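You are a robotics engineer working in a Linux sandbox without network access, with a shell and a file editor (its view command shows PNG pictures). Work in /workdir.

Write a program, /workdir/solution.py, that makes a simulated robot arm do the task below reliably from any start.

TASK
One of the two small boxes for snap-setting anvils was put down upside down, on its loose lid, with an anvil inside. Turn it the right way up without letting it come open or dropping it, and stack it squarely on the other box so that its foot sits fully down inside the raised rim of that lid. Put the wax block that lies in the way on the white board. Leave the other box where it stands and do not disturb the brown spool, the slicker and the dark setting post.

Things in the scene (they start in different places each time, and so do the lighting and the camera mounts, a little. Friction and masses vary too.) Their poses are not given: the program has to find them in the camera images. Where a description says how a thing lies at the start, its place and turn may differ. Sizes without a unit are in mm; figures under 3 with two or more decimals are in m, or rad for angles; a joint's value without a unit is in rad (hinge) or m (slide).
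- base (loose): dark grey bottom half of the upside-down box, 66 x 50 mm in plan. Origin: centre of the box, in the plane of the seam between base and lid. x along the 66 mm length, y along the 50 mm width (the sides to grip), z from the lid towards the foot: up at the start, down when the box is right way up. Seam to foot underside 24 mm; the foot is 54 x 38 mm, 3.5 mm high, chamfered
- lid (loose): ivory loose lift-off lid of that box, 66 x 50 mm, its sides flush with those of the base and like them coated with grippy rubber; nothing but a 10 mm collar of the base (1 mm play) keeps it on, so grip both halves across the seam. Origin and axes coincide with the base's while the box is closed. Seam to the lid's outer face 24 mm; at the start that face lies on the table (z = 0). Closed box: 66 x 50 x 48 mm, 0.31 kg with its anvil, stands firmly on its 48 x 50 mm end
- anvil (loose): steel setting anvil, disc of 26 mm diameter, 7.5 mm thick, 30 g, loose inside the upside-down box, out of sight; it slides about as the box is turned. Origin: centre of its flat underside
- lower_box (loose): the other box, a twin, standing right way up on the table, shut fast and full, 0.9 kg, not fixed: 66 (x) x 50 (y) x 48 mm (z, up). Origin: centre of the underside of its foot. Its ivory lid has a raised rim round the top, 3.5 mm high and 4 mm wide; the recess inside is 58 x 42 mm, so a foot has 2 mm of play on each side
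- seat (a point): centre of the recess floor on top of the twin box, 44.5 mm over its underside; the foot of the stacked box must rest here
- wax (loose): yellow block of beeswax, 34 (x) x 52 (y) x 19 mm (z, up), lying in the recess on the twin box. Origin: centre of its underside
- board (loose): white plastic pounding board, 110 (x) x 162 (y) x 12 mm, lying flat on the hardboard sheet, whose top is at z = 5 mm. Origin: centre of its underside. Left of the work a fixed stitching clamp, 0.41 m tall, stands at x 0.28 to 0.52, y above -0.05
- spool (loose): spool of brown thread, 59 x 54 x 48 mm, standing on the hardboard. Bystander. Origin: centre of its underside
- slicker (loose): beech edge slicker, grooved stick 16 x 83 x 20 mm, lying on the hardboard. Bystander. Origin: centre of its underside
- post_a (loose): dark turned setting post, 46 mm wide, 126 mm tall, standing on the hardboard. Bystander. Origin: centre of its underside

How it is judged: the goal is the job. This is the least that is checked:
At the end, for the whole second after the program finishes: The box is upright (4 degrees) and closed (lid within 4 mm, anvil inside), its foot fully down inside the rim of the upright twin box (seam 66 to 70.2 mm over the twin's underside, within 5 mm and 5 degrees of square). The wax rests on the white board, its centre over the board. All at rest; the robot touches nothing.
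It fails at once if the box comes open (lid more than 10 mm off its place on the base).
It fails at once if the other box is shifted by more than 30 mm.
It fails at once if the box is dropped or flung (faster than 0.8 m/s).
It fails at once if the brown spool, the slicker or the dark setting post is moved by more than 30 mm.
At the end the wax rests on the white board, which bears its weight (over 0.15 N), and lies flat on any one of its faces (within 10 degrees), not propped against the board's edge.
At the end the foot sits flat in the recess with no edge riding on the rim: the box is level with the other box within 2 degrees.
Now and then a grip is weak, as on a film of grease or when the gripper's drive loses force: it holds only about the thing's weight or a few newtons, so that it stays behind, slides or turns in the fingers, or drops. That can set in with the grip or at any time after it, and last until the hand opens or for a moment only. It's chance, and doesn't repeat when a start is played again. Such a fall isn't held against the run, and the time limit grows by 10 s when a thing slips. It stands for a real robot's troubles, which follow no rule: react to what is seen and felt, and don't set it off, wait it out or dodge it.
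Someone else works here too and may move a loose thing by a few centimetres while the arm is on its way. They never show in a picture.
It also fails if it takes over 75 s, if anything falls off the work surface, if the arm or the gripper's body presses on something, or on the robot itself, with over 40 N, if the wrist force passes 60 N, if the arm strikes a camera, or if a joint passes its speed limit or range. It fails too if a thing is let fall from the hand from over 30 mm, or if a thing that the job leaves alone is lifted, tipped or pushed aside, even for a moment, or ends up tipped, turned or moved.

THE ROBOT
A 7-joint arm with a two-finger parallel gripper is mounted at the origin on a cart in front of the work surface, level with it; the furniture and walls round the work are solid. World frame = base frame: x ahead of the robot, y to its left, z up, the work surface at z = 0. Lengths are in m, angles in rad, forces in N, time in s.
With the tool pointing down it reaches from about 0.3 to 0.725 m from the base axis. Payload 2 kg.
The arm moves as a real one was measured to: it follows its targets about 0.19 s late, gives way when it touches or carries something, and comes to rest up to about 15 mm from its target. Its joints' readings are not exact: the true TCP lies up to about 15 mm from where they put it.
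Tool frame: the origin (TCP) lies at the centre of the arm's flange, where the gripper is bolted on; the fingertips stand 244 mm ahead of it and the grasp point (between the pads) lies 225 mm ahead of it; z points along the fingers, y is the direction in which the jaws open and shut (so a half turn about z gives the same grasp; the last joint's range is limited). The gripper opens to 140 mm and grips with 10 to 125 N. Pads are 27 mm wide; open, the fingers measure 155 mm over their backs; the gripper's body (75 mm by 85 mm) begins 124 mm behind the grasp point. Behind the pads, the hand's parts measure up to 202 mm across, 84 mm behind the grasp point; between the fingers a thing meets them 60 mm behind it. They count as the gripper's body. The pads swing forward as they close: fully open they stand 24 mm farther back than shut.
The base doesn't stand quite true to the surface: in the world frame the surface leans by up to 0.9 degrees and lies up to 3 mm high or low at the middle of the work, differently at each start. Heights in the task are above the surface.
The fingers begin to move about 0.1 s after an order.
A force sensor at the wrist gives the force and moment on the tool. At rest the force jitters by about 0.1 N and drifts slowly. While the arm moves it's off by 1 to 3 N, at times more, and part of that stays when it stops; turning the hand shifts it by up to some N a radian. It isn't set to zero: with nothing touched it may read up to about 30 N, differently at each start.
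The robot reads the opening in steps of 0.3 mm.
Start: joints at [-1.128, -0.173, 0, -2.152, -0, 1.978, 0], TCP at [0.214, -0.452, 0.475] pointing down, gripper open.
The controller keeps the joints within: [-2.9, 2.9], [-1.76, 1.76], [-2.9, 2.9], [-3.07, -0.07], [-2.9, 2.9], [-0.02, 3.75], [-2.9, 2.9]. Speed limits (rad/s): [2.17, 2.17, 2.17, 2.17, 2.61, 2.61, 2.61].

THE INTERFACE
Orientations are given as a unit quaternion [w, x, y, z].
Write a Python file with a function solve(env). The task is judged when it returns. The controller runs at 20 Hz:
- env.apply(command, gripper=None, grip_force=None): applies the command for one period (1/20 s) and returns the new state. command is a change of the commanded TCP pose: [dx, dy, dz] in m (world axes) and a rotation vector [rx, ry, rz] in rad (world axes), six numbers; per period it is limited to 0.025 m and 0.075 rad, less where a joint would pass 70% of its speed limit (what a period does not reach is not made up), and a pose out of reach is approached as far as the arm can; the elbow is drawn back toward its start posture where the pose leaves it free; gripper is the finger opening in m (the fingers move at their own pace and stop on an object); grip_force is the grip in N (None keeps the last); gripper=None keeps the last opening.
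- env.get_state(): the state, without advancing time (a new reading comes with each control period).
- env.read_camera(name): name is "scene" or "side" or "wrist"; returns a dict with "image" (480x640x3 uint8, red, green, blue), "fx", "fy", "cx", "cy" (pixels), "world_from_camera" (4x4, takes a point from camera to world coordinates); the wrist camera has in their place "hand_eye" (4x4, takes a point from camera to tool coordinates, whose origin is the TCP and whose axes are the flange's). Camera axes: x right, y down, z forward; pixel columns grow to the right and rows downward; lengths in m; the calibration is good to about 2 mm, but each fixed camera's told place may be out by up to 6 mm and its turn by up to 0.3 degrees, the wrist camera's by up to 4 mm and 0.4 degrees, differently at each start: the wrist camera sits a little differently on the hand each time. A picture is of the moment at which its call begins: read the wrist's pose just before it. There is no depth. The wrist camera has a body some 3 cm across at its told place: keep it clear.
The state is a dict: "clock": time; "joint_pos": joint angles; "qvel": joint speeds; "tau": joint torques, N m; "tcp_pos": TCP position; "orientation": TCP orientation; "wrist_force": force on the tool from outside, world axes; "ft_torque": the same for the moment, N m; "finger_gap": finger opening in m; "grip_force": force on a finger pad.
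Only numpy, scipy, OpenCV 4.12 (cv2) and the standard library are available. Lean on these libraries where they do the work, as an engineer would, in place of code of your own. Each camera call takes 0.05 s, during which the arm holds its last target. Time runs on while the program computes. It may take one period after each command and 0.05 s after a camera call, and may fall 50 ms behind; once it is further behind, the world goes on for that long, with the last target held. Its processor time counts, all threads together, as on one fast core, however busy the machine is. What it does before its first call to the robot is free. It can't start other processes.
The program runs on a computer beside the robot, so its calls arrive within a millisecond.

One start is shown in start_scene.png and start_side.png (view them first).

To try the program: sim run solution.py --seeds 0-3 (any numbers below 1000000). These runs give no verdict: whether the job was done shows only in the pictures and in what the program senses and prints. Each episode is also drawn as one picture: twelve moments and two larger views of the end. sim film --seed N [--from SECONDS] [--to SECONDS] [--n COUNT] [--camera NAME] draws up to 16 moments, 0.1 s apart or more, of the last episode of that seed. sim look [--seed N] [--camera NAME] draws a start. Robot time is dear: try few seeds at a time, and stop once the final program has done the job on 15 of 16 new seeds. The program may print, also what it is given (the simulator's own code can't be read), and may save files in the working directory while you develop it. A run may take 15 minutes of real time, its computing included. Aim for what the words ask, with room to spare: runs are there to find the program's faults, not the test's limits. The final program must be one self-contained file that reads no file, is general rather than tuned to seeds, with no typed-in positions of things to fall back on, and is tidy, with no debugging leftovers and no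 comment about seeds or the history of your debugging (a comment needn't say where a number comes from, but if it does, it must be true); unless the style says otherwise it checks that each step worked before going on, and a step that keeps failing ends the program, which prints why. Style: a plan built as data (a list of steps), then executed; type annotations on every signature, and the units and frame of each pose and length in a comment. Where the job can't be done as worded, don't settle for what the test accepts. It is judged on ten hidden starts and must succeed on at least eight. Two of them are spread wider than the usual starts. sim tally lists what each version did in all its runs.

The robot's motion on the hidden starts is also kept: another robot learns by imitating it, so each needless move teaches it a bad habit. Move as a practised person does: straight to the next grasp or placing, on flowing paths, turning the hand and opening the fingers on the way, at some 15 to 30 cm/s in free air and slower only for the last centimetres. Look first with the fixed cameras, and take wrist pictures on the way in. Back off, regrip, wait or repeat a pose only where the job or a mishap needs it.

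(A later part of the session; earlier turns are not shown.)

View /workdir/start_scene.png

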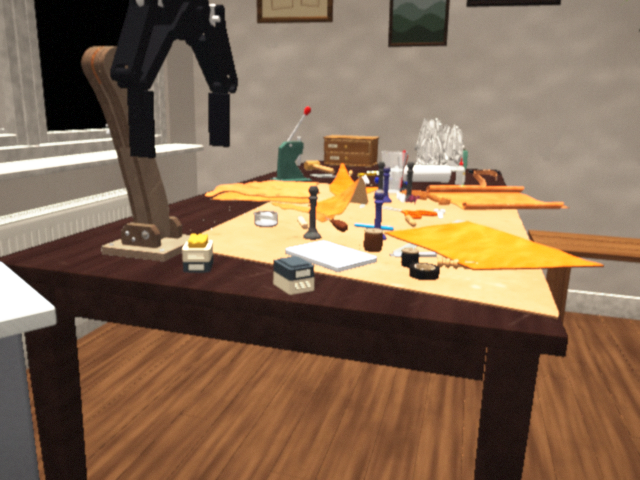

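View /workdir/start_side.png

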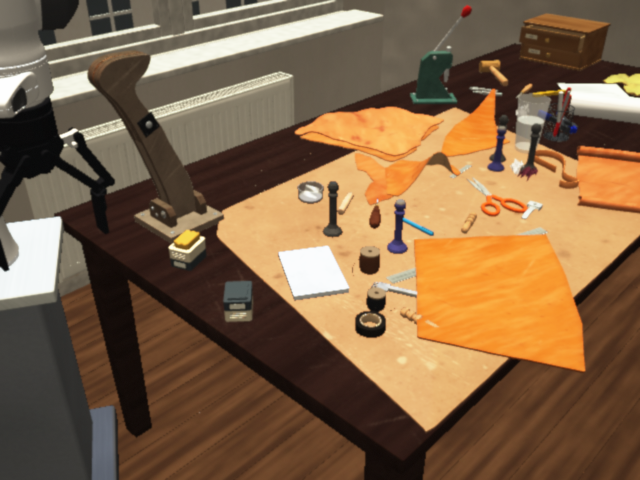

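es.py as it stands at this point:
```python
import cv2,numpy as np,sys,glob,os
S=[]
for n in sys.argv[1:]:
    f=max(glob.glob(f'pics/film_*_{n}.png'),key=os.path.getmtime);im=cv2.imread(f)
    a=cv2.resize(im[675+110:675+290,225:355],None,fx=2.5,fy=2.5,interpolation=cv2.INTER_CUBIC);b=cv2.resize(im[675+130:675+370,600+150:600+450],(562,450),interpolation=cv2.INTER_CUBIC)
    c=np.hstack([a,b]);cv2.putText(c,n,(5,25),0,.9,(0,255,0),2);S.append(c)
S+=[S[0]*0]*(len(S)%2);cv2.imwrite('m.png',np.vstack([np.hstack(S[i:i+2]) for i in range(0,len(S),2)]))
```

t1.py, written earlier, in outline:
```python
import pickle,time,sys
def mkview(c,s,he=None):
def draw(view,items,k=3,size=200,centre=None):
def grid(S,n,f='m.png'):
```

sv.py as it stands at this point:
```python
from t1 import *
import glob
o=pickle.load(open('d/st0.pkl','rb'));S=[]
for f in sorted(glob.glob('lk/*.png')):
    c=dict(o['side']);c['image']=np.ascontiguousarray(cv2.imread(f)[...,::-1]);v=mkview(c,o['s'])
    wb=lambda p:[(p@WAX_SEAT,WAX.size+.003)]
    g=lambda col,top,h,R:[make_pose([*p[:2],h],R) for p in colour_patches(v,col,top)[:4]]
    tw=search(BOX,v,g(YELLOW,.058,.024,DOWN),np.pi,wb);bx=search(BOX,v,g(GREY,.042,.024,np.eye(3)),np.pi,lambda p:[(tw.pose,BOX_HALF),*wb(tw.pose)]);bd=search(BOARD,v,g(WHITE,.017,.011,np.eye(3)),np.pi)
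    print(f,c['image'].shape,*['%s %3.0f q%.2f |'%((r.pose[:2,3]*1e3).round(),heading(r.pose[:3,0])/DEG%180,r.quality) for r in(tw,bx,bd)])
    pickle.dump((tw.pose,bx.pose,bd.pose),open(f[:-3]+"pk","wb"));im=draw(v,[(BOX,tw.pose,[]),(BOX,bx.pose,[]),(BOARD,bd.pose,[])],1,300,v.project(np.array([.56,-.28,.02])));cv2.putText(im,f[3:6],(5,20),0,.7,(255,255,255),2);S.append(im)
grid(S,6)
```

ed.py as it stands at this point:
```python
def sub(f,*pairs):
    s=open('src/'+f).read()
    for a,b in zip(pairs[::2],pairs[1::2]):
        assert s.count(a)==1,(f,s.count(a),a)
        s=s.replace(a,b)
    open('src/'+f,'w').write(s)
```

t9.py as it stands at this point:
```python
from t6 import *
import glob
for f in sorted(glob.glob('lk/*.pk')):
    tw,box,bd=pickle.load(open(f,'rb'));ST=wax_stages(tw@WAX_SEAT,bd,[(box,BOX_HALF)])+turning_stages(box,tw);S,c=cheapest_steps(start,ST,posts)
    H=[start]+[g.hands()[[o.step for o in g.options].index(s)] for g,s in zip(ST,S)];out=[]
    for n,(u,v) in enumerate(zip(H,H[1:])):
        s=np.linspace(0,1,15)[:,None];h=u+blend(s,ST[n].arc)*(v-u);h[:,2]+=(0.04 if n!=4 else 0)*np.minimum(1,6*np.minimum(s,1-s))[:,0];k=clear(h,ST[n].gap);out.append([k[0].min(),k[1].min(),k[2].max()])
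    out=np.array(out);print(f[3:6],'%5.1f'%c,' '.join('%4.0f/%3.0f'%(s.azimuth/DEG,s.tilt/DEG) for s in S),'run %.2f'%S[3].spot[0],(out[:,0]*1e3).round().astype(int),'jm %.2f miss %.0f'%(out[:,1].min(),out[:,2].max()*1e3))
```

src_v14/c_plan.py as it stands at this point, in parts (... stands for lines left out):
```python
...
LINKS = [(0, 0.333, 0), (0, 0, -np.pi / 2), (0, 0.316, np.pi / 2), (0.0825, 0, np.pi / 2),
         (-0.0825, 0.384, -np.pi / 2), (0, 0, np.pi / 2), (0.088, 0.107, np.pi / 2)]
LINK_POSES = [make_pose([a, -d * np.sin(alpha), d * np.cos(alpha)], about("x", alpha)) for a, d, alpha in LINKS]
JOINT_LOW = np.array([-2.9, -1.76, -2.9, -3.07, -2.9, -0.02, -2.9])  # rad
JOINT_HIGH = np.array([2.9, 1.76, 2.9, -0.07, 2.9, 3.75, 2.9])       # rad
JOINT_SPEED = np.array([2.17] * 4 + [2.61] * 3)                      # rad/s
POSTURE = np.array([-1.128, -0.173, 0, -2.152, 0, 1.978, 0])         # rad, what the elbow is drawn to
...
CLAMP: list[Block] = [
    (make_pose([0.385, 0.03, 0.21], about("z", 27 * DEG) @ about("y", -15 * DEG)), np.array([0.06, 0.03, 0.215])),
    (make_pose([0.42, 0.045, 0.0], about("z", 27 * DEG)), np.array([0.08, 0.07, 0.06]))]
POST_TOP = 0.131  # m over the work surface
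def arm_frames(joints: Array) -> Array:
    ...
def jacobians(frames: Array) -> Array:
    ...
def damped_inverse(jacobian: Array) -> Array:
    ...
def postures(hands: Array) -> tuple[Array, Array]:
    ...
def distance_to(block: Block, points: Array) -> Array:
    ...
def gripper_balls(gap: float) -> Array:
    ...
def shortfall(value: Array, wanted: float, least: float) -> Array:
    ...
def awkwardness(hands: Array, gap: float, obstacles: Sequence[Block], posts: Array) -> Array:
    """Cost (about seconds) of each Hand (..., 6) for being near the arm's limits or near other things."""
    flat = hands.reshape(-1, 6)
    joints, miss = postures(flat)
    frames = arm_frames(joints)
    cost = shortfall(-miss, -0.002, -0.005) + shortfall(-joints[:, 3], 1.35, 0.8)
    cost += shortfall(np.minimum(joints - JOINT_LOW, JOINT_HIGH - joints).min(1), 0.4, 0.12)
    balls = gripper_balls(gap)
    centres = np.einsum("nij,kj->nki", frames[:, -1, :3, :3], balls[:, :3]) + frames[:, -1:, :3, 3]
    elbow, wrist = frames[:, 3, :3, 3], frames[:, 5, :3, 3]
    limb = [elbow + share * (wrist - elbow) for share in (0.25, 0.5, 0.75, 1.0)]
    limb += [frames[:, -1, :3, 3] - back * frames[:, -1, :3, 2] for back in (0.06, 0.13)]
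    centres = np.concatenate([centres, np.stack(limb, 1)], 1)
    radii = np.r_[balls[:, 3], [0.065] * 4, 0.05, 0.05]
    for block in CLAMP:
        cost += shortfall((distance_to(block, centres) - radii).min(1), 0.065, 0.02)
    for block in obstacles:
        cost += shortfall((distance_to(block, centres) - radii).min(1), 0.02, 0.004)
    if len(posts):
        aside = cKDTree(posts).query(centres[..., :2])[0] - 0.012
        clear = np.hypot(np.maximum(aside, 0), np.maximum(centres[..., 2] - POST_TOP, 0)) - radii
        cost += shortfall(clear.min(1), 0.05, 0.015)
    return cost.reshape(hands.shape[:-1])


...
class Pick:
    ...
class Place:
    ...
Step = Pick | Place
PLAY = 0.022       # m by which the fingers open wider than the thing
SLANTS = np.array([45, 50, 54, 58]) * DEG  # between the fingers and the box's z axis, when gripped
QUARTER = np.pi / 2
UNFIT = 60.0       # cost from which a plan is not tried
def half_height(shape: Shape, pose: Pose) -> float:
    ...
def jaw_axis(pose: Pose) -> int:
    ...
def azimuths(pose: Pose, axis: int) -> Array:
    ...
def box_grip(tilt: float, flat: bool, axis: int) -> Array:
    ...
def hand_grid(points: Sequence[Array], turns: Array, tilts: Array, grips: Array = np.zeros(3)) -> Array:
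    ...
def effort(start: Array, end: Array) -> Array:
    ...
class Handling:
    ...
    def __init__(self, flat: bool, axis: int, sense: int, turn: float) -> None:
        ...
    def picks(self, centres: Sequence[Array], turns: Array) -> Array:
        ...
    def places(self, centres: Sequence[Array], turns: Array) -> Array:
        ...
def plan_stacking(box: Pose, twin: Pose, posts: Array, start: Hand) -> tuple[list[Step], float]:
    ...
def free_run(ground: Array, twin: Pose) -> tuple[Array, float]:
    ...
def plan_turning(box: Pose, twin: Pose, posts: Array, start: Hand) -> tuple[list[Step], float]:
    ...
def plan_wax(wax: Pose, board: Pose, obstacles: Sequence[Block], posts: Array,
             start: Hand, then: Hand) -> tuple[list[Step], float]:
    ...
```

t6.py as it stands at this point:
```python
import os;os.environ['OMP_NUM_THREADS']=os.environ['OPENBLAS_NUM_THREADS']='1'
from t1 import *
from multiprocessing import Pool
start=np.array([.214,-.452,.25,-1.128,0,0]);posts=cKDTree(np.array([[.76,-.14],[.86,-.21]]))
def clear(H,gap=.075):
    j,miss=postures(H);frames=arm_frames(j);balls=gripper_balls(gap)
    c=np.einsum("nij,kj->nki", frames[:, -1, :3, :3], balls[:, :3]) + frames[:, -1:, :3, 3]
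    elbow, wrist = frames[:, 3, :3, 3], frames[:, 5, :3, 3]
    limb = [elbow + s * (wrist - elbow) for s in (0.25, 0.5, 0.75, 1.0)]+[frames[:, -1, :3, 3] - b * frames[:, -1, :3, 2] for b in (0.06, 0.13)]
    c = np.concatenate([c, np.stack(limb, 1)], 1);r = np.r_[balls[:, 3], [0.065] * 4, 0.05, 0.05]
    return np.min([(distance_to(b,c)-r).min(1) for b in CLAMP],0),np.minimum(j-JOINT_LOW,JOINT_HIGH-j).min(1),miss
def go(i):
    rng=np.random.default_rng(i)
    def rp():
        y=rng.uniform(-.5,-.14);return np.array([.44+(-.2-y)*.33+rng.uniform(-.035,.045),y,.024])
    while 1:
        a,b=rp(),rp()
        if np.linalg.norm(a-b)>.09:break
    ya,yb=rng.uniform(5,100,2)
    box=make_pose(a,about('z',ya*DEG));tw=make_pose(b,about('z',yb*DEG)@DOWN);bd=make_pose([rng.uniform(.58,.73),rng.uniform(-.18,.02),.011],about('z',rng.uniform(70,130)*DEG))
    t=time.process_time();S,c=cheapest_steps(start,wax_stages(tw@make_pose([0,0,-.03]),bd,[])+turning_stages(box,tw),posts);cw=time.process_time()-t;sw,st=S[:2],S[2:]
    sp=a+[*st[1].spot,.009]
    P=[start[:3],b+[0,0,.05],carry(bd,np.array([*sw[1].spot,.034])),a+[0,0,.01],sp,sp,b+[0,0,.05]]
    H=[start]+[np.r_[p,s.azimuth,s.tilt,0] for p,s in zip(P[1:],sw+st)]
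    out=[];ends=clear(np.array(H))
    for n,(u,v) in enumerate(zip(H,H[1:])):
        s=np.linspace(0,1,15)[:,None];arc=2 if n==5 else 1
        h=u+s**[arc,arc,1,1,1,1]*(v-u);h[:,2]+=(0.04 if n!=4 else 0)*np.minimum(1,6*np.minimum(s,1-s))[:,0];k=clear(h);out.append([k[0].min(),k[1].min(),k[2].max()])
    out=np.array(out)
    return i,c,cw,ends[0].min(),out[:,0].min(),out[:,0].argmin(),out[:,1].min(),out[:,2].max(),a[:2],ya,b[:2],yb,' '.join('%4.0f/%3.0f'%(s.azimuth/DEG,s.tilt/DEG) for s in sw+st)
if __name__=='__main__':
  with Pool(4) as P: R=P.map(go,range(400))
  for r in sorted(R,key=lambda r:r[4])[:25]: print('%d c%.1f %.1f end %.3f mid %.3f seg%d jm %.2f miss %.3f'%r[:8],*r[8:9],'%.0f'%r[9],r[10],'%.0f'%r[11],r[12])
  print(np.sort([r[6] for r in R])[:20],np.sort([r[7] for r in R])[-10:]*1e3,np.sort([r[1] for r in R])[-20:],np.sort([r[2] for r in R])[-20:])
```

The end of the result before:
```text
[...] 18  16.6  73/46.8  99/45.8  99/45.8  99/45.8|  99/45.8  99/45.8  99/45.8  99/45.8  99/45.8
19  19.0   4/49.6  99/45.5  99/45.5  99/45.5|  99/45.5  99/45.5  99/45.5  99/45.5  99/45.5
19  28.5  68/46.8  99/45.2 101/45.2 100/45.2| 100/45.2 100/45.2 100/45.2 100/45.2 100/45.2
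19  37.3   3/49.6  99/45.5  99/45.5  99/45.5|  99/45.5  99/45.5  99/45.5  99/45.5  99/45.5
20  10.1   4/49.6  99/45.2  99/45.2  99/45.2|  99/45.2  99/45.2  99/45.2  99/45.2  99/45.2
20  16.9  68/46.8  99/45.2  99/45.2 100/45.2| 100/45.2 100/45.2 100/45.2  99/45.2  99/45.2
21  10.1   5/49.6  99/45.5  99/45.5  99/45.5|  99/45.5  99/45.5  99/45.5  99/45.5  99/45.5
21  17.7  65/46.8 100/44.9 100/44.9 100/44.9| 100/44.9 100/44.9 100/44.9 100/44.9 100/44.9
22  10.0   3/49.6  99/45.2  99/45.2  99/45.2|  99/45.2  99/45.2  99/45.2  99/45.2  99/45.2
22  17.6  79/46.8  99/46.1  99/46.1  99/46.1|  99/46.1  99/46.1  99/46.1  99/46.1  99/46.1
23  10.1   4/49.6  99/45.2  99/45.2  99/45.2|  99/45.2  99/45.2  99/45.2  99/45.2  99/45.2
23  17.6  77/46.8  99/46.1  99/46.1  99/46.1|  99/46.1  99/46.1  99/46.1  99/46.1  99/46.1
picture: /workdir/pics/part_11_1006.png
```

```bash
cd /workdir; sim run solution.py --seeds 1010-1015 | grep -v drawn; python3 es.py 1010 1011 1012 1013 1014 1015
```

View /workdir/m.png

```text
seed 1010: ran (31.76 s, 1.06 s of it while the program computed)
  peaks (forces smoothed over 0.04 s; joint_speed as a share of its limit): {'wrist_N': 6.51, 'joint_speed': 0.47}
  printed:
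    At 14.1 s: the box is slipping.
    At 21.2 s: the box is slipping.
    Done: the wax is on the board and the box is stacked, [-1.1 -0.5 -0.3] mm and [ 0.1 -0.1  1. ] degrees off its seat as the wrist camera sees it.
seed 1011: ran (28.65 s, 0.65 s of it while the program computed)
  peaks (forces smoothed over 0.04 s; joint_speed as a share of its limit): {'wrist_N': 6.13, 'joint_speed': 0.51}; upsets: ['board was moved 32 mm at 2.4 s']
  printed:
    Done: the wax is on the board and the box is stacked, [-1.3 -0.9 -1.7] mm and [0.1 0.6 0.6] degrees off its seat as the wrist camera sees it.
seed 1012: ran (27.78 s, 0.38 s of it while the program computed)
  peaks (forces smoothed over 0.04 s; joint_speed as a share of its limit): {'wrist_N': 5.44, 'joint_speed': 0.51}
  printed:
    Done: the wax is on the board and the box is stacked, [-0.3  0.4 -0.1] mm and [-0.  -0.1  1.3] degrees off its seat as the wrist camera sees it.
seed 1013: stopped at 29.24 s: the arm or the gripper's body pressed on something with over 40 N (arm upper2 on stitching_clamp_c26) (29.24 s, 0.57 s of it while the program computed)
  peaks (forces smoothed over 0.04 s; joint_speed as a share of its limit): {'wrist_N': 9.28, 'joint_speed': 0.51}; upsets: ['board was moved 30 mm at 5.1 s']
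  printed:
    At 21.3 s: the grip is weak.
seed 1014: ran (26.14 s, 0.44 s of it while the program computed)
  peaks (forces smoothed over 0.04 s; joint_speed as a share of its limit): {'wrist_N': 5.45, 'joint_speed': 0.46}
  printed:
    Done: the wax is on the board and the box is stacked, [-1.6  1.  -1.2] mm and [-0.1  0.4  1.7] degrees off its seat as the wrist camera sees it.
seed 1015: ran (28.62 s, 0.52 s of it while the program computed)
  peaks (forces smoothed over 0.04 s; joint_speed as a share of its limit): {'wrist_N': 5.81, 'joint_speed': 0.49}; upsets: ['board was moved 29 mm at 2.1 s']
  printed:
    At 9.6 s: the grip is weak.
    Done: the wax is on the board and the box is stacked, [-1.8 -0.6 -1.5] mm and [-0.1  0.5 -0.1] degrees off its seat as the wrist camera sees it.
6 run
```

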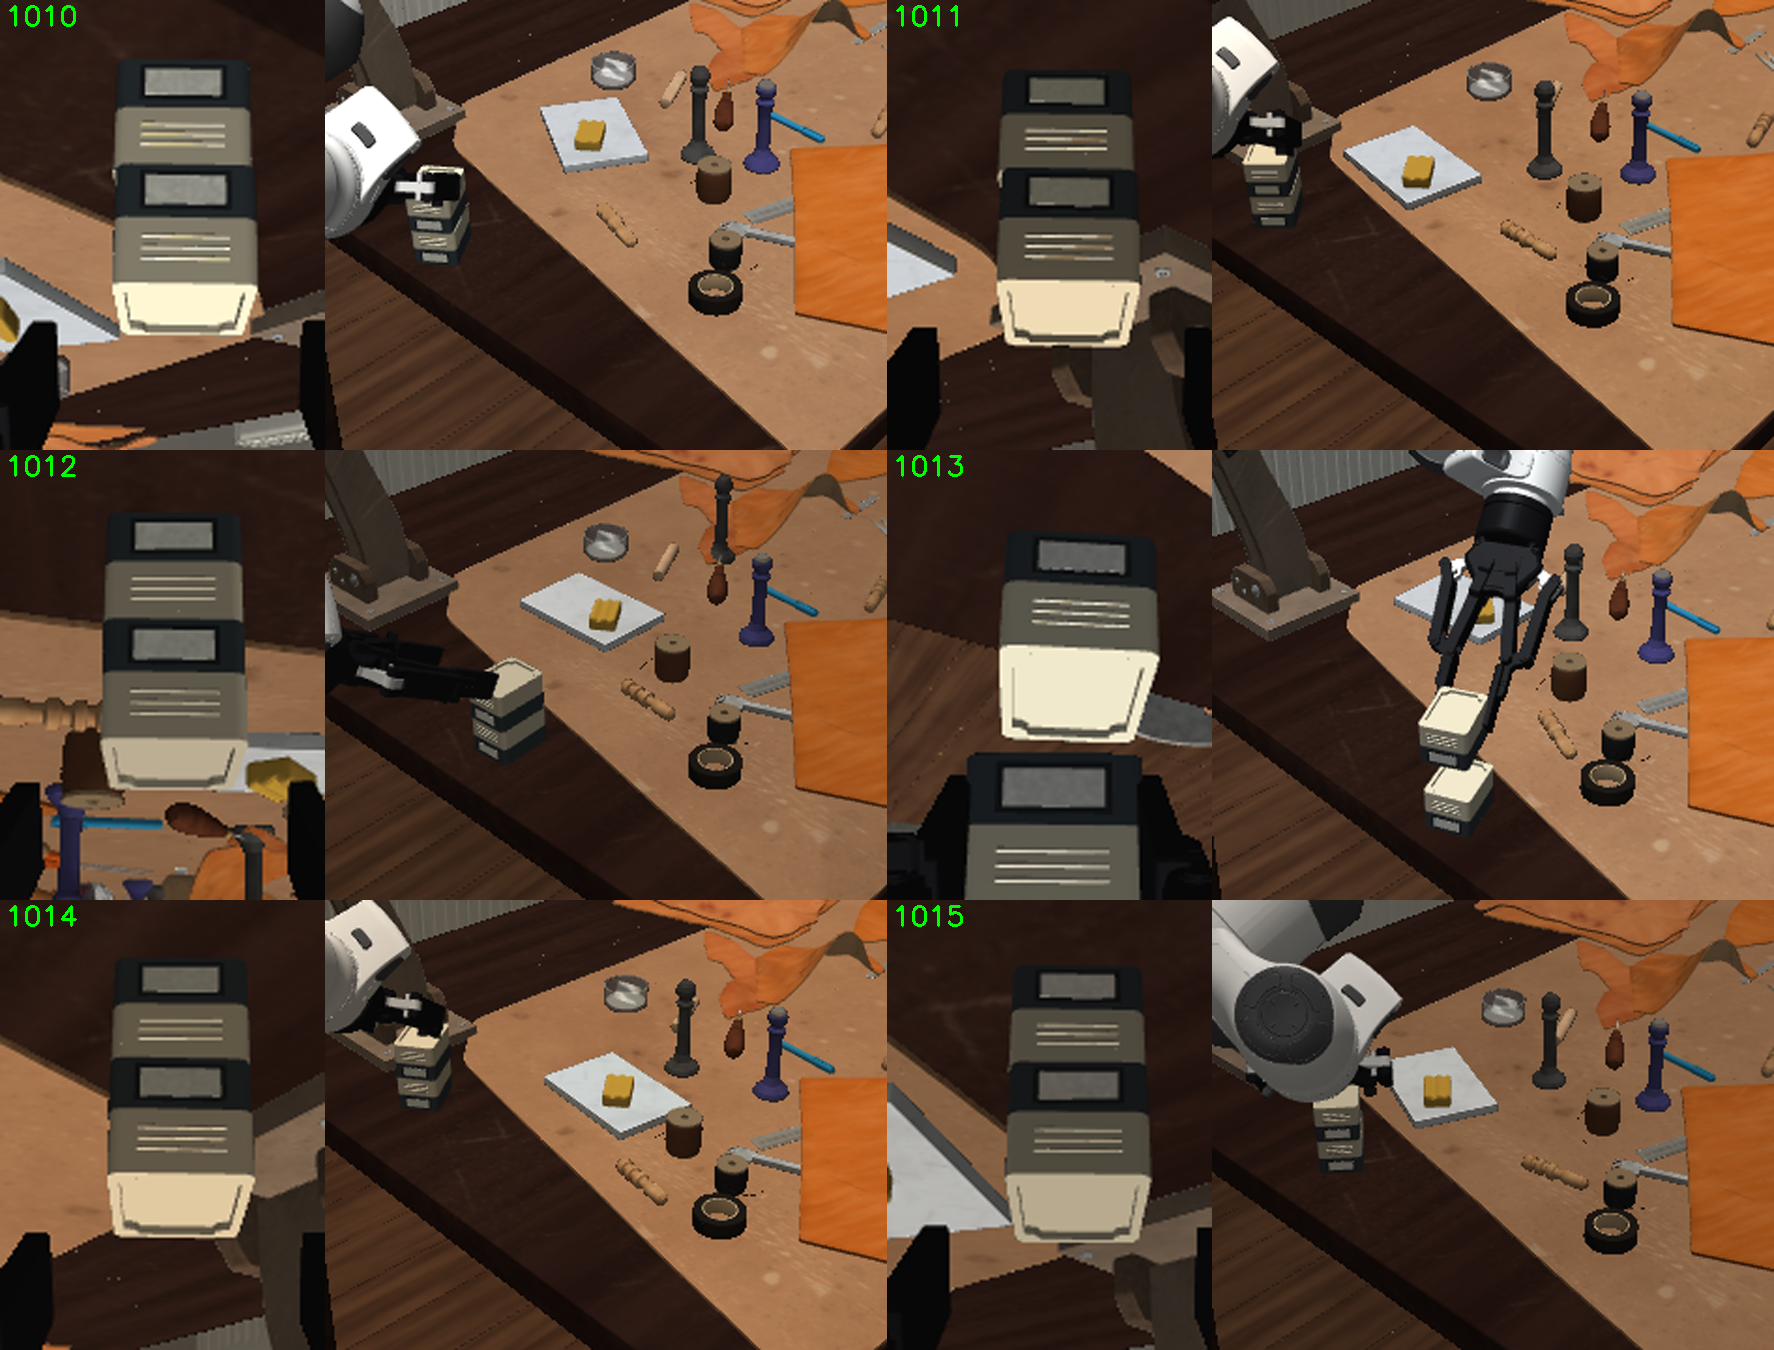

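```bash
cd /workdir; cp solution.py sol_v42.py; sim film --seed 1013 --from 24 --to 29.2 --n 6 --camera scene; cat > eb.py <<'E'
from t1 import *
np.set_printoptions(precision=2,suppress=True,linewidth=220)
for k in range(12,24):
    L=pickle.load(open(f'd/run{k}.pkl','rb'));T=L['tick'];q=np.array([t['q'] for t in T]);H=np.array([t['hand'] for t in T]);p,_=postures(H)
    F,P=arm_frames(q),arm_frames(p);d=np.linalg.norm((F-P)[:,3,:3,3],axis=1)
    def cl(F):
        pts=np.stack([F[:,1,:3,3]+s*(F[:,2,:3,3]-F[:,1,:3,3]) for s in(.5,.75,1)]+[F[:,3,:3,3]],1);return distance_to(CLAMP[0],pts)
    c=cl(F);i=c.min(1).argmin()
    print(k,'elbow err max %.0f p90 %.0f'%(d.max()*1e3,np.percentile(d,90)*1e3),'closest t %.1f'%T[i]['t'],c[i]*1e3,cl(P)[i]*1e3,H[i,3:5]/DEG,q[i],p[i])
E
python3 eb.py
```

```text
picture: /workdir/pics/part_12_1013.png
12 elbow err max 20 p90 16 closest t 28.9 [200.14 192.58 206.45 164.39] [196.45 187.63 200.45 159.88] [122.44 -39.97] [-0.72  0.89  0.19 -0.97  0.15  1.22 -2.68] [-0.69  0.89  0.13 -0.97  0.19  1.21 -2.7 ]
13 elbow err max 73 p90 29 closest t 20.3 [171.76 154.15 164.84 112.16] [174.65 158.52 169.16 116.48] [-6.09 31.87] [-0.39  0.85 -0.14 -1.15 -0.11  1.49 -0.39] [-0.43  0.85 -0.09 -1.15 -0.14  1.48 -0.37]
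14 elbow err max 41 p90 27 closest t 19.1 [208.44 212.12 242.96 182.55] [206.83 209.74 240.18 180.28] [24.71 32.1 ] [-0.23  0.51 -0.06 -1.74 -0.34  1.8  -0.56] [-0.17  0.51 -0.12 -1.74 -0.31  1.8  -0.58]
15 elbow err max 31 p90 22 closest t 18.7 [180.8  169.88 191.49 126.55] [180.35 169.17 190.8  125.95] [ 1.55 39.11] [-0.31  0.73 -0.09 -1.44 -0.2   1.53 -0.36] [-0.3   0.73 -0.1  -1.44 -0.19  1.53 -0.37]
16 elbow err max 30 p90 19 closest t 25.6 [170.57 152.92 166.33 104.95] [169.73 151.59 165.14 103.71] [ 3.35 36.  ] [-0.34  0.83 -0.1  -1.22 -0.21  1.48 -0.45] [-0.33  0.83 -0.12 -1.22 -0.2   1.48 -0.46]
17 elbow err max 33 p90 19 closest t 15.3 [197.19 195.32 223.22 160.44] [193.41 189.57 216.67 155.92] [-148.44  -31.31] [-0.31  0.6  -0.05 -1.6  -0.41  1.83  2.42] [-0.22  0.61 -0.16 -1.6  -0.36  1.85  2.38]
18 elbow err max 21 p90 16 closest t 6.4 [210.84 215.65 246.21 180.91] [207.7  211.04 241.45 177.45] [-80.18  18.88] [-0.49  0.56  0.21 -1.71  0.21  2.1   0.97] [-0.41  0.56  0.11 -1.71  0.27  2.09  0.94]
19 elbow err max 33 p90 17 closest t 28.1 [178.48 166.13 184.25 121.95] [178.37 165.96 184.09 121.79] [ 0.63 31.77] [-0.36  0.77 -0.09 -1.31 -0.17  1.57 -0.41] [-0.35  0.77 -0.09 -1.31 -0.17  1.57 -0.41]
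20 elbow err max 22 p90 17 closest t 6.6 [204.5  205.94 229.57 169.45] [206.04 208.1  231.66 171.67] [-109.94   24.53] [-0.59  0.68  0.15 -1.55  0.39  2.13  1.22] [-0.61  0.68  0.18 -1.55  0.37  2.14  1.24]
21 elbow err max 28 p90 19 closest t 6.4 [214.86 221.52 253.37 190.97] [212.13 217.54 249.08 187.55] [-123.31    9.5 ] [-0.51  0.54  0.15 -1.77  0.12  2.34  1.69] [-0.44  0.53  0.08 -1.77  0.17  2.33  1.66]
22 elbow err max 31 p90 24 closest t 6.8 [208.63 212.36 239.01 175.88] [205.72 208.11 235.   171.89] [-101.06   19.89] [-0.59  0.64  0.2  -1.61  0.26  2.14  1.2 ] [-0.54  0.63  0.14 -1.6   0.3   2.13  1.17]
23 elbow err max 29 p90 19 closest t 29.0 [175.76 161.75 184.17 122.85] [174.98 160.48 182.68 121.85] [-117.71  -42.63] [-0.14  0.72 -0.28 -1.58 -0.65  2.08  2.07] [-0.12  0.72 -0.3  -1.58 -0.63  2.09  2.06]
```

View /workdir/pics/part_12_1013.png

View /workdir/pics/film_42_1013.png

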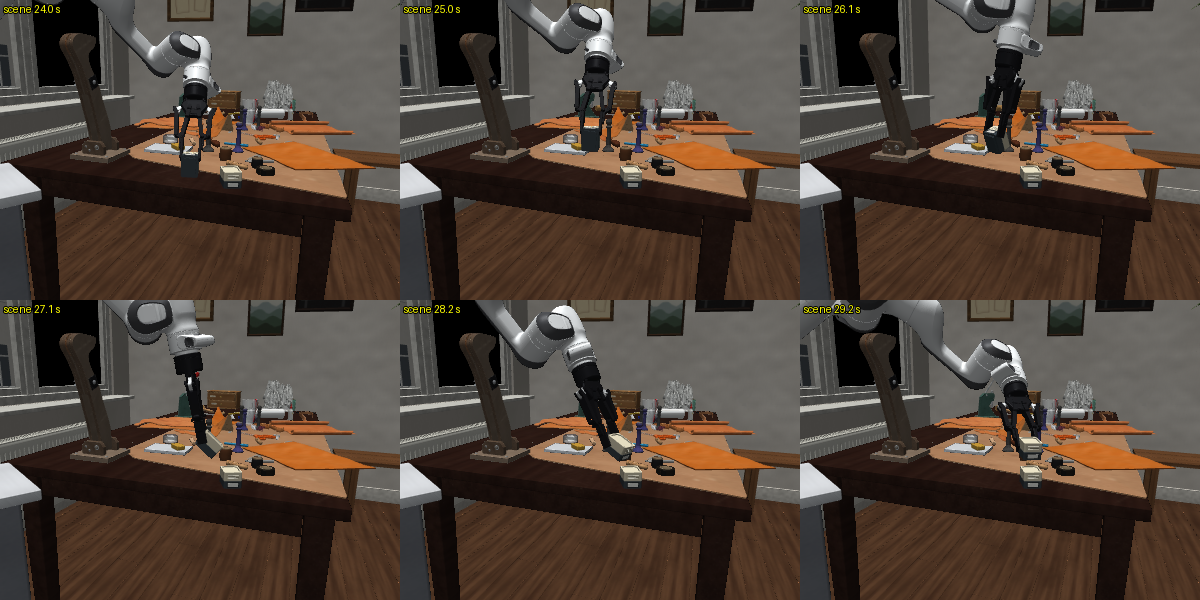

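```text
The path /workdir/pics/film_42_1013.png does not exist. Please provide a valid path.
```

```bash
cd /workdir; f=$(sim look --seed 1013 --camera side | awk '{print $2}'); cp $f lk/1013.png; python3 sv.py | head -1; cat > eb2.py <<'E'
from t1 import *
tw,bx,bd=pickle.load(open('lk/1013.pk','rb'));tw[:3,3]+=[-.003,-.015,0]
for slant in (45,50,54,58):
  for dz in (.035,0):
    az=min(azimuths(tw,1));h=np.r_[(tw@STACKED)[:3,3]+dz*UP,az,-slant*DEG,0];h[:3]+=tool_pose(h)[:3,:3]@box_grip((90-slant)*DEG,False,1)
    q,m=postures(h[None]);F=arm_frames(q)[0];e=F[3];print(slant,dz,'%.0f'%(az/DEG),q[0],e[:3,3],e[:3,2],[round(float(distance_to(CLAMP[0],e[:3,3]+s*e[:3,2]))*1e3) for s in(-.05,0,.05)],round(float(distance_to(CLAMP[0],F[2,:3,3]))*1e3))
for k in range(12,24):
    L=pickle.load(open(f'd/run{k}.pkl','rb'));F=arm_frames(np.array([t['q'] for t in L['tick']]));e=F[:,3];print(k,[round(float(distance_to(CLAMP[0],e[:,:3,3]+s*e[:,:3,2]).min())*1e3) for s in(-.05,0,.05)])
E
python3 eb2.py
```

```text
Traceback (most recent call last):
  File "/workdir/sv.py", line 8, in <module>
    tw=search(BOX,v,g(YELLOW,.058,.024,DOWN),np.pi,wb);bx=search(BOX,v,g(GREY,.042,.024,np.eye(3)),np.pi,lambda p:[(tw.pose,BOX_HALF),*wb(tw.pose)]);bd=search(BOARD,v,g(WHITE,.017,.011,np.eye(3)),np.pi)
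  File "<string>", line 475, in search
TypeError: Value after * must be an iterable, not function
Traceback (most recent call last):
  File "/workdir/eb2.py", line 2, in <module>
    tw,bx,bd=pickle.load(open('lk/1013.pk','rb'));tw[:3,3]+=[-.003,-.015,0]
                         ~~~~^^^^^^^^^^^^^^^^^^^
FileNotFoundError: [Errno 2] No such file or directory: 'lk/1013.pk'
```

```bash
cd /workdir; sed -i 's/np.pi,wb)/np.pi,load=wb(np.eye(4)))/; s/lambda p:\[(tw.pose,BOX_HALF)/[(tw.pose,BOX_HALF)/' sv.py; python3 sv.py > sv.txt; head -1 sv.txt; python3 eb2.py
```

```text
lk/1013.png (480, 640, 3) [ 540. -478.]  47 q0.58 | [ 509. -356.]  56 q0.56 | [623. -90.] 120 q0.71 |
45 0.035 -133 [-0.22  0.99 -0.32 -1.01 -0.48  1.69  2.01] [ 0.29 -0.09  0.44] [-0.38 -0.89  0.26] [22, 59, 106] 111
45 0 -133 [-0.23  1.04 -0.32 -1.01 -0.47  1.73  2.03] [ 0.3  -0.1   0.43] [-0.37 -0.89  0.27] [13, 53, 100] 98
50 0.035 -133 [-0.19  1.07 -0.35 -0.92 -0.5   1.63  2.01] [ 0.3  -0.09  0.42] [-0.34 -0.89  0.3 ] [6, 42, 90] 85
50 0 -133 [-0.2   1.12 -0.35 -0.91 -0.5   1.66  2.04] [ 0.31 -0.09  0.4 ] [-0.33 -0.89  0.31] [9, 43, 88] 70
54 0.035 -133 [-0.17  1.15 -0.38 -0.83 -0.52  1.57  2.01] [ 0.31 -0.09  0.39] [-0.31 -0.89  0.34] [6, 39, 82] 62
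54 0 -133 [-0.18  1.21 -0.38 -0.81 -0.51  1.59  2.04] [ 0.31 -0.09  0.37] [-0.3  -0.89  0.35] [9, 43, 84] 44
58 0.035 -133 [-0.16  1.24 -0.42 -0.71 -0.53  1.5   2.  ] [ 0.31 -0.09  0.36] [-0.28 -0.88  0.39] [7, 42, 83] 32
58 0 -133 [-0.17  1.32 -0.42 -0.65 -0.51  1.51  2.02] [ 0.31 -0.09  0.34] [-0.26 -0.88  0.4 ] [11, 48, 90] 10
12 [126, 164, 208]
13 [79, 112, 155]
14 [170, 183, 200]
15 [110, 127, 156]
16 [81, 105, 143]
17 [147, 160, 184]
18 [171, 181, 201]
19 [100, 122, 157]
20 [146, 169, 203]
21 [177, 191, 214]
22 [158, 176, 200]
23 [105, 123, 148]
```

```bash
cd /workdir; python3 - <<'E'
from ed import sub
sub('c_plan.py','''    centres = np.concatenate([centres, np.stack(limb, 1)], 1)
    radii = np.r_[balls[:, 3], [0.065] * 4, 0.05, 0.05]
''','''    limb += [frames[:, 2, :3, 3], *(elbow + side * frames[:, 3, :3, 2] for side in (-0.04, 0.04))]
    centres = np.concatenate([centres, np.stack(limb, 1)], 1)
    radii = np.r_[balls[:, 3], [0.065] * 4, [0.05] * 5]  # m: gripper, forearm, then wrist, upper arm and elbow
''')
s=open('t6.py').read()
s=s.replace("for b in (0.06, 0.13)]","for b in (0.06, 0.13)]+[frames[:, 2, :3, 3], *(elbow + side * frames[:, 3, :3, 2] for side in (-0.04, 0.04))]").replace("[0.065] * 4, 0.05, 0.05]","[0.065] * 4, [0.05]*5]")
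open('t6.py','w').write(s)
E
python3 t9.py; python3 t6.py
```

```text
101  11.5 -133/ 18 -103/ 18 -124/ 54 -124/-36 -124/ 36   47/-54 run 0.00 [159  62  62  45  45 133] jm 0.65 miss 0
500   7.0 -118/  0 -118/  0 -117/ 58 -117/-32 -117/ 36   62/-54 run 0.00 [ 62  61  61  56  56 106] jm 0.39 miss 0
501  10.2 -114/ 18 -114/ 18 -115/ 58   25/-32   25/ 32   66/-58 run 0.04 [158  61  61  43  12  12] jm 0.47 miss 0
502   7.5 -127/  0 -127/  0 -125/ 54 -125/-36 -125/ 36   53/-54 run 0.00 [116  54  54  50  50 136] jm 0.52 miss 0
503   7.7 -110/ 18 -110/ 18 -126/ 54   14/-36   14/ 32   70/-58 run 0.00 [67 63 63 96 60 60] jm 0.35 miss 0
504   8.1  -98/  9 -128/  9 -132/ 54 -112/-36 -112/ 36   82/-54 run 0.04 [ 70  60  60  55  55 107] jm 0.38 miss 0
505  12.7 -127/ 18  -97/ 18 -111/ 50 -111/-40 -111/ 36   53/-54 run 0.00 [ 97  25  25  41  41 102] jm 0.41 miss 0
506   7.5 -113/  0 -143/  0 -145/ 58   15/-32   15/ 36   67/-54 run 0.00 [118  59  59  59  51  51] jm 0.39 miss 0
507   8.6 -139/  9 -139/  9 -134/ 54    6/-36    6/ 32   41/-58 run 0.12 [165  41  41  62  46  46] jm 0.49 miss 0
508   9.8 -129/ 18  -99/ 18 -147/ 54   33/-36   33/ 32   51/-58 run 0.00 [111  35  35 139  59  59] jm 0.43 miss 0
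509   9.2 -122/ 18 -122/ 18 -133/ 54 -113/-36 -113/ 32   58/-58 run 0.04 [ 58  52  52  54  54 108] jm 0.33 miss 0
510  10.8 -115/ 18  -85/ 18 -114/ 58 -134/-32 -134/ 45 -115/-45 run 0.16 [161  39  39  47  47  31] jm 0.54 miss 0
511   8.5 -147/ 18 -117/ 18 -122/ 54   -2/-36   -2/ 36   33/-54 run 0.12 [168  44  44  46  45  45] jm 0.34 miss 0
512   9.9 -125/  9 -125/  9 -134/ 54 -134/-36 -134/ 45 -125/-45 run 0.00 [153  54  54  46  46  24] jm 0.65 miss 0
513   8.6 -117/  9 -117/  9 -113/ 50    7/-40    7/ 32   63/-58 run 0.08 [53 53 62 65  1  1] jm 0.33 miss 0
514   7.7 -146/  0 -146/  0 -154/ 54    6/-36    6/ 32   34/-58 run 0.04 [135  55  55  73  63  63] jm 0.54 miss 0
515  16.0   52/  0   52/  0   80/ 45   60/-45   60/ 32   52/-58 run 0.00 [97 66 13 13 51 51] jm 0.46 miss 0
516   8.3 -127/ 18 -127/ 18 -124/ 58 -124/-32 -124/ 36   53/-54 run 0.00 [59 59 64 56 56 73] jm 0.34 miss 0
517  10.8 -148/ 18  -88/ 18 -146/ 58 -146/-32 -146/ 36   32/-54 run 0.00 [60 39 39 56 56 45] jm 0.32 miss 0
518   8.2 -127/  0 -127/  0 -138/ 54    2/-36    2/ 36   53/-54 run 0.00 [148  53  53  51  57  57] jm 0.41 miss 0
519   7.2 -136/  0 -136/  0 -110/ 54   10/-36   10/ 32   44/-58 run 0.12 [137  63  63  84  52  52] jm 0.57 miss 0
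520  11.4 -138/ 18 -138/ 18 -120/ 50   20/-40   20/ 32   42/-58 run 0.00 [154  60  60  39  40  40] jm 0.40 miss 0
521   8.0 -129/ 18 -129/ 18 -147/ 54   13/-36   13/ 36   51/-54 run 0.00 [96 50 50 98 60 60] jm 0.36 miss 0
522   8.5 -151/  9 -121/  9 -117/ 58 -117/-32 -117/ 36   29/-54 run 0.00 [78 53 53 45 45 67] jm 0.33 miss 0
523  26.6 -119/ 18 -119/ 18 -136/ 58 -116/-32 -116/ 36   61/-54 run 0.00 [ 7  7 72 63 63 32] jm 0.32 miss 0
524  24.5 -105/ 18  -75/ 18 -120/ 58 -120/-32 -120/ 36   75/-54 run 0.00 [14 14 17 50 50 37] jm 0.30 miss 0
525  10.5 -139/ 18  -79/ 18 -124/ 58 -124/-32 -124/ 36   41/-54 run 0.00 [103  29  29  52  52  79] jm 0.41 miss 0
526  10.3 -125/ 18  -95/ 18  -98/ 54   22/-36   22/ 32   55/-58 run 0.20 [167  33  33  62  -9 -10] jm 0.58 miss 0
527  10.0 -110/ 18  -80/ 18 -132/ 54    8/-36    8/ 32   70/-58 run 0.04 [62 41 41 52 59 59] jm 0.25 miss 0
528   7.8 -131/  9 -131/  9 -133/ 58    7/-32    7/ 32   49/-58 run 0.08 [146  62  62  43  42  42] jm 0.44 miss 0
529  18.2 -102/ 18 -102/ 18 -127/ 58 -147/-32 -147/ 45 -102/-45 run 0.04 [150  58  58  38  38  10] jm 0.44 miss 0
530   9.8 -123/ 18  -93/ 18 -133/ 58 -133/-32 -133/ 36   57/-54 run 0.00 [65 44 44 60 60 80] jm 0.34 miss 0
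531   8.3 -125/  0 -125/  0 -122/ 54   18/-36   18/ 36   55/-54 run 0.20 [147  62  62  86  10  10] jm 0.59 miss 0
532   9.0 -104/  0 -104/  0  -93/ 54    7/-36    7/ 40   76/-50 run 0.08 [132  61  61  45  25  25] jm 0.41 miss 0
533  10.0 -130/ 18 -100/ 18 -153/ 54    7/-36    7/ 36   50/-54 run 0.00 [182  37  37  69  59  59] jm 0.40 miss 0
534   9.7 -131/ 18 -101/ 18 -127/ 54   13/-36   13/ 32   49/-58 run 0.00 [161  37  37  48  49  49] jm 0.49 miss 0
535  10.9 -139/  9 -139/  9 -115/ 45   45/-45   45/ 32   41/-58 run 0.00 [152  63  63  89  40  40] jm 0.64 miss 0
41 c9.4 0.2 end -0.050 mid -0.070 seg4 jm 0.62 miss 0.018 [ 0.45 -0.16] 86 [ 0.56 -0.45] 38 -142/ 18 -112/ 18  -94/ 54   26/-36   26/ 32   38/-58
68 c10.2 0.2 end -0.068 mid -0.068 seg4 jm 0.31 miss 0.000 [ 0.44 -0.15] 63 [ 0.53 -0.45] 22 -158/ 18  -98/ 18 -117/ 54    3/-36    3/ 32   22/-58
98 c9.3 0.2 end -0.065 mid -0.065 seg3 jm 0.31 miss 0.000 [ 0.46 -0.16] 13 [ 0.52 -0.47] 38 -142/  9 -142/  9 -167/ 58 -127/-32 -127/ 36   38/-54
249 c9.0 0.2 end -0.061 mid -0.061 seg3 jm 0.47 miss 0.000 [ 0.47 -0.19] 22 [ 0.53 -0.5 ] 80 -100/  9 -100/  9 -158/ 58 -118/-32 -118/ 40 -100/-50
66 c8.1 0.2 end -0.059 mid -0.059 seg3 jm 0.61 miss 0.000 [ 0.45 -0.17] 50 [ 0.55 -0.47] 86  -94/  9  -94/  9 -130/ 58 -130/-32 -130/ 40  -94/-50
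229 c9.2 0.2 end -0.059 mid -0.059 seg3 jm 0.76 miss 0.000 [ 0.47 -0.18] 64 [ 0.53 -0.5 ] 42 -138/ 18 -138/ 18 -116/ 58 -116/-32 -116/ 36   42/-54
353 c10.1 0.3 end -0.057 mid -0.057 seg3 jm 0.29 miss 0.000 [ 0.4  -0.15] 27 [ 0.58 -0.5 ] 17 -163/ 18 -133/ 18 -153/ 58 -113/-32 -113/ 36   17/-54
399 c8.5 0.2 end -0.055 mid -0.055 seg4 jm 0.71 miss 0.000 [ 0.45 -0.15] 57 [ 0.53 -0.46] 44 -136/  9 -136/  9 -123/ 54   37/-36   37/ 32   44/-58
275 c6.6 0.2 end -0.051 mid -0.051 seg3 jm 0.67 miss 0.000 [ 0.46 -0.17] 89 [ 0.5  -0.49] 81  -99/  9  -99/  9  -91/ 58  -91/-32  -91/ 36  -99/-54
64 c12.7 0.2 end -0.051 mid -0.051 seg4 jm 0.36 miss 0.000 [ 0.43 -0.16] 87 [ 0.52 -0.48] 13 -167/ 18 -107/ 18  -93/ 54    7/-36    7/ 32   13/-58
208 c12.7 0.2 end -0.050 mid -0.050 seg3 jm 0.74 miss 0.000 [ 0.45 -0.16] 93 [ 0.52 -0.43] 80 -100/ 18 -100/ 18  -87/ 58 -107/-32 -107/ 45 -100/-45
82 c9.9 0.2 end -0.046 mid -0.046 seg3 jm 0.48 miss 0.000 [ 0.45 -0.14] 44 [ 0.56 -0.42] 94  -86/  9  -86/  9 -136/ 58 -136/-32 -136/ 45  -86/-45
191 c10.3 0.2 end -0.046 mid -0.046 seg3 jm 0.69 miss 0.000 [ 0.45 -0.15] 61 [ 0.52 -0.46] 70 -110/ 18  -80/ 18 -119/ 58 -119/-32 -119/ 40 -110/-50
204 c10.8 0.2 end -0.014 mid -0.046 seg3 jm 0.29 miss 0.000 [ 0.45 -0.15] 15 [ 0.46 -0.35] 25 -155/  9 -125/  9 -165/ 58   15/-32   15/ 32   25/-58
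361 c96.1 0.2 end -0.045 mid -0.045 seg2 jm 0.56 miss 0.000 [ 0.56 -0.49] 57 [ 0.49 -0.37] 78   78/-18   48/-18   57/ 54   57/-36   57/ 40   78/-50
93 c16.8 0.2 end -0.033 mid -0.044 seg3 jm 0.40 miss 0.000 [ 0.43 -0.15] 68 [ 0.48 -0.33] 10 -170/ 18 -110/ 18 -112/ 58    8/-32    8/ 36   10/-54
301 c11.2 0.2 end -0.043 mid -0.043 seg3 jm 0.29 miss 0.000 [ 0.46 -0.18] 6 [ 0.5  -0.46] 60 -120/ 18  -90/ 18 -174/ 58 -134/-32 -134/ 45 -120/-45
335 c10.9 0.2 end -0.009 mid -0.043 seg3 jm 0.22 miss 0.000 [ 0.42 -0.16] 14 [ 0.5  -0.38] 39 -141/ 18 -111/ 18 -166/ 58   14/-32   14/ 32   39/-58
201 c10.4 0.2 end -0.032 mid -0.042 seg3 jm 0.40 miss 0.000 [ 0.43 -0.14] 70 [ 0.49 -0.32] 54 -126/ 18  -96/ 18 -110/ 58   10/-32   10/ 32   54/-58
147 c58.0 0.1 end -0.006 mid -0.042 seg3 jm 0.17 miss 0.000 [ 0.45 -0.14] 79 [ 0.47 -0.27] 32 -148/ 18  -88/ 18 -101/ 45   19/-45   19/ 32   32/-58
149 c6.9 0.2 end -0.041 mid -0.042 seg4 jm 0.69 miss 0.000 [ 0.45 -0.16] 82 [ 0.51 -0.46] 89  -91/  9  -91/  9  -98/ 58  -98/-32  -98/ 40  -91/-50
21 c10.9 0.2 end -0.041 mid -0.041 seg4 jm 0.62 miss 0.000 [ 0.44 -0.16] 99 [ 0.53 -0.43] 25 -155/ 18  -95/ 18  -81/ 54   19/-36   19/ 32   25/-58
264 c13.6 0.2 end -0.040 mid -0.040 seg4 jm 0.35 miss 0.000 [ 0.46 -0.18] 65 [ 0.5  -0.48] 43 -137/ 18  -77/ 18 -115/ 54    5/-36    5/ 32   43/-58
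370 c11.5 0.2 end -0.039 mid -0.039 seg3 jm 0.21 miss 0.000 [ 0.47 -0.2 ] 15 [ 0.54 -0.46] 6 -174/ 18 -114/ 18 -165/ 58 -165/-32 -165/ 36    6/-54
108 c14.7 0.2 end -0.036 mid -0.036 seg3 jm 0.50 miss 0.000 [ 0.45 -0.19] 28 [ 0.52 -0.46] 12 -168/ 18 -108/ 18 -152/ 58 -132/-32 -132/ 36   12/-54
[0.   0.   0.   0.   0.   0.   0.   0.   0.   0.   0.   0.   0.01 0.02 0.04 0.06 0.08 0.09 0.1  0.1 ] [115.89 116.72 119.41 129.08 130.02 136.24 150.33 152.19 174.04 174.31] [ 40.21  40.43  40.97  41.08  41.7   47.61  47.92  48.95  50.14  53.65  54.    56.47  57.45  57.98  58.99  64.23  69.37  75.87  96.06 144.  ] [0.22 0.22 0.22 0.22 0.22 0.22 0.22 0.22 0.22 0.22 0.23 0.23 0.23 0.23 0.24 0.24 0.24 0.26 0.26 0.28]
```

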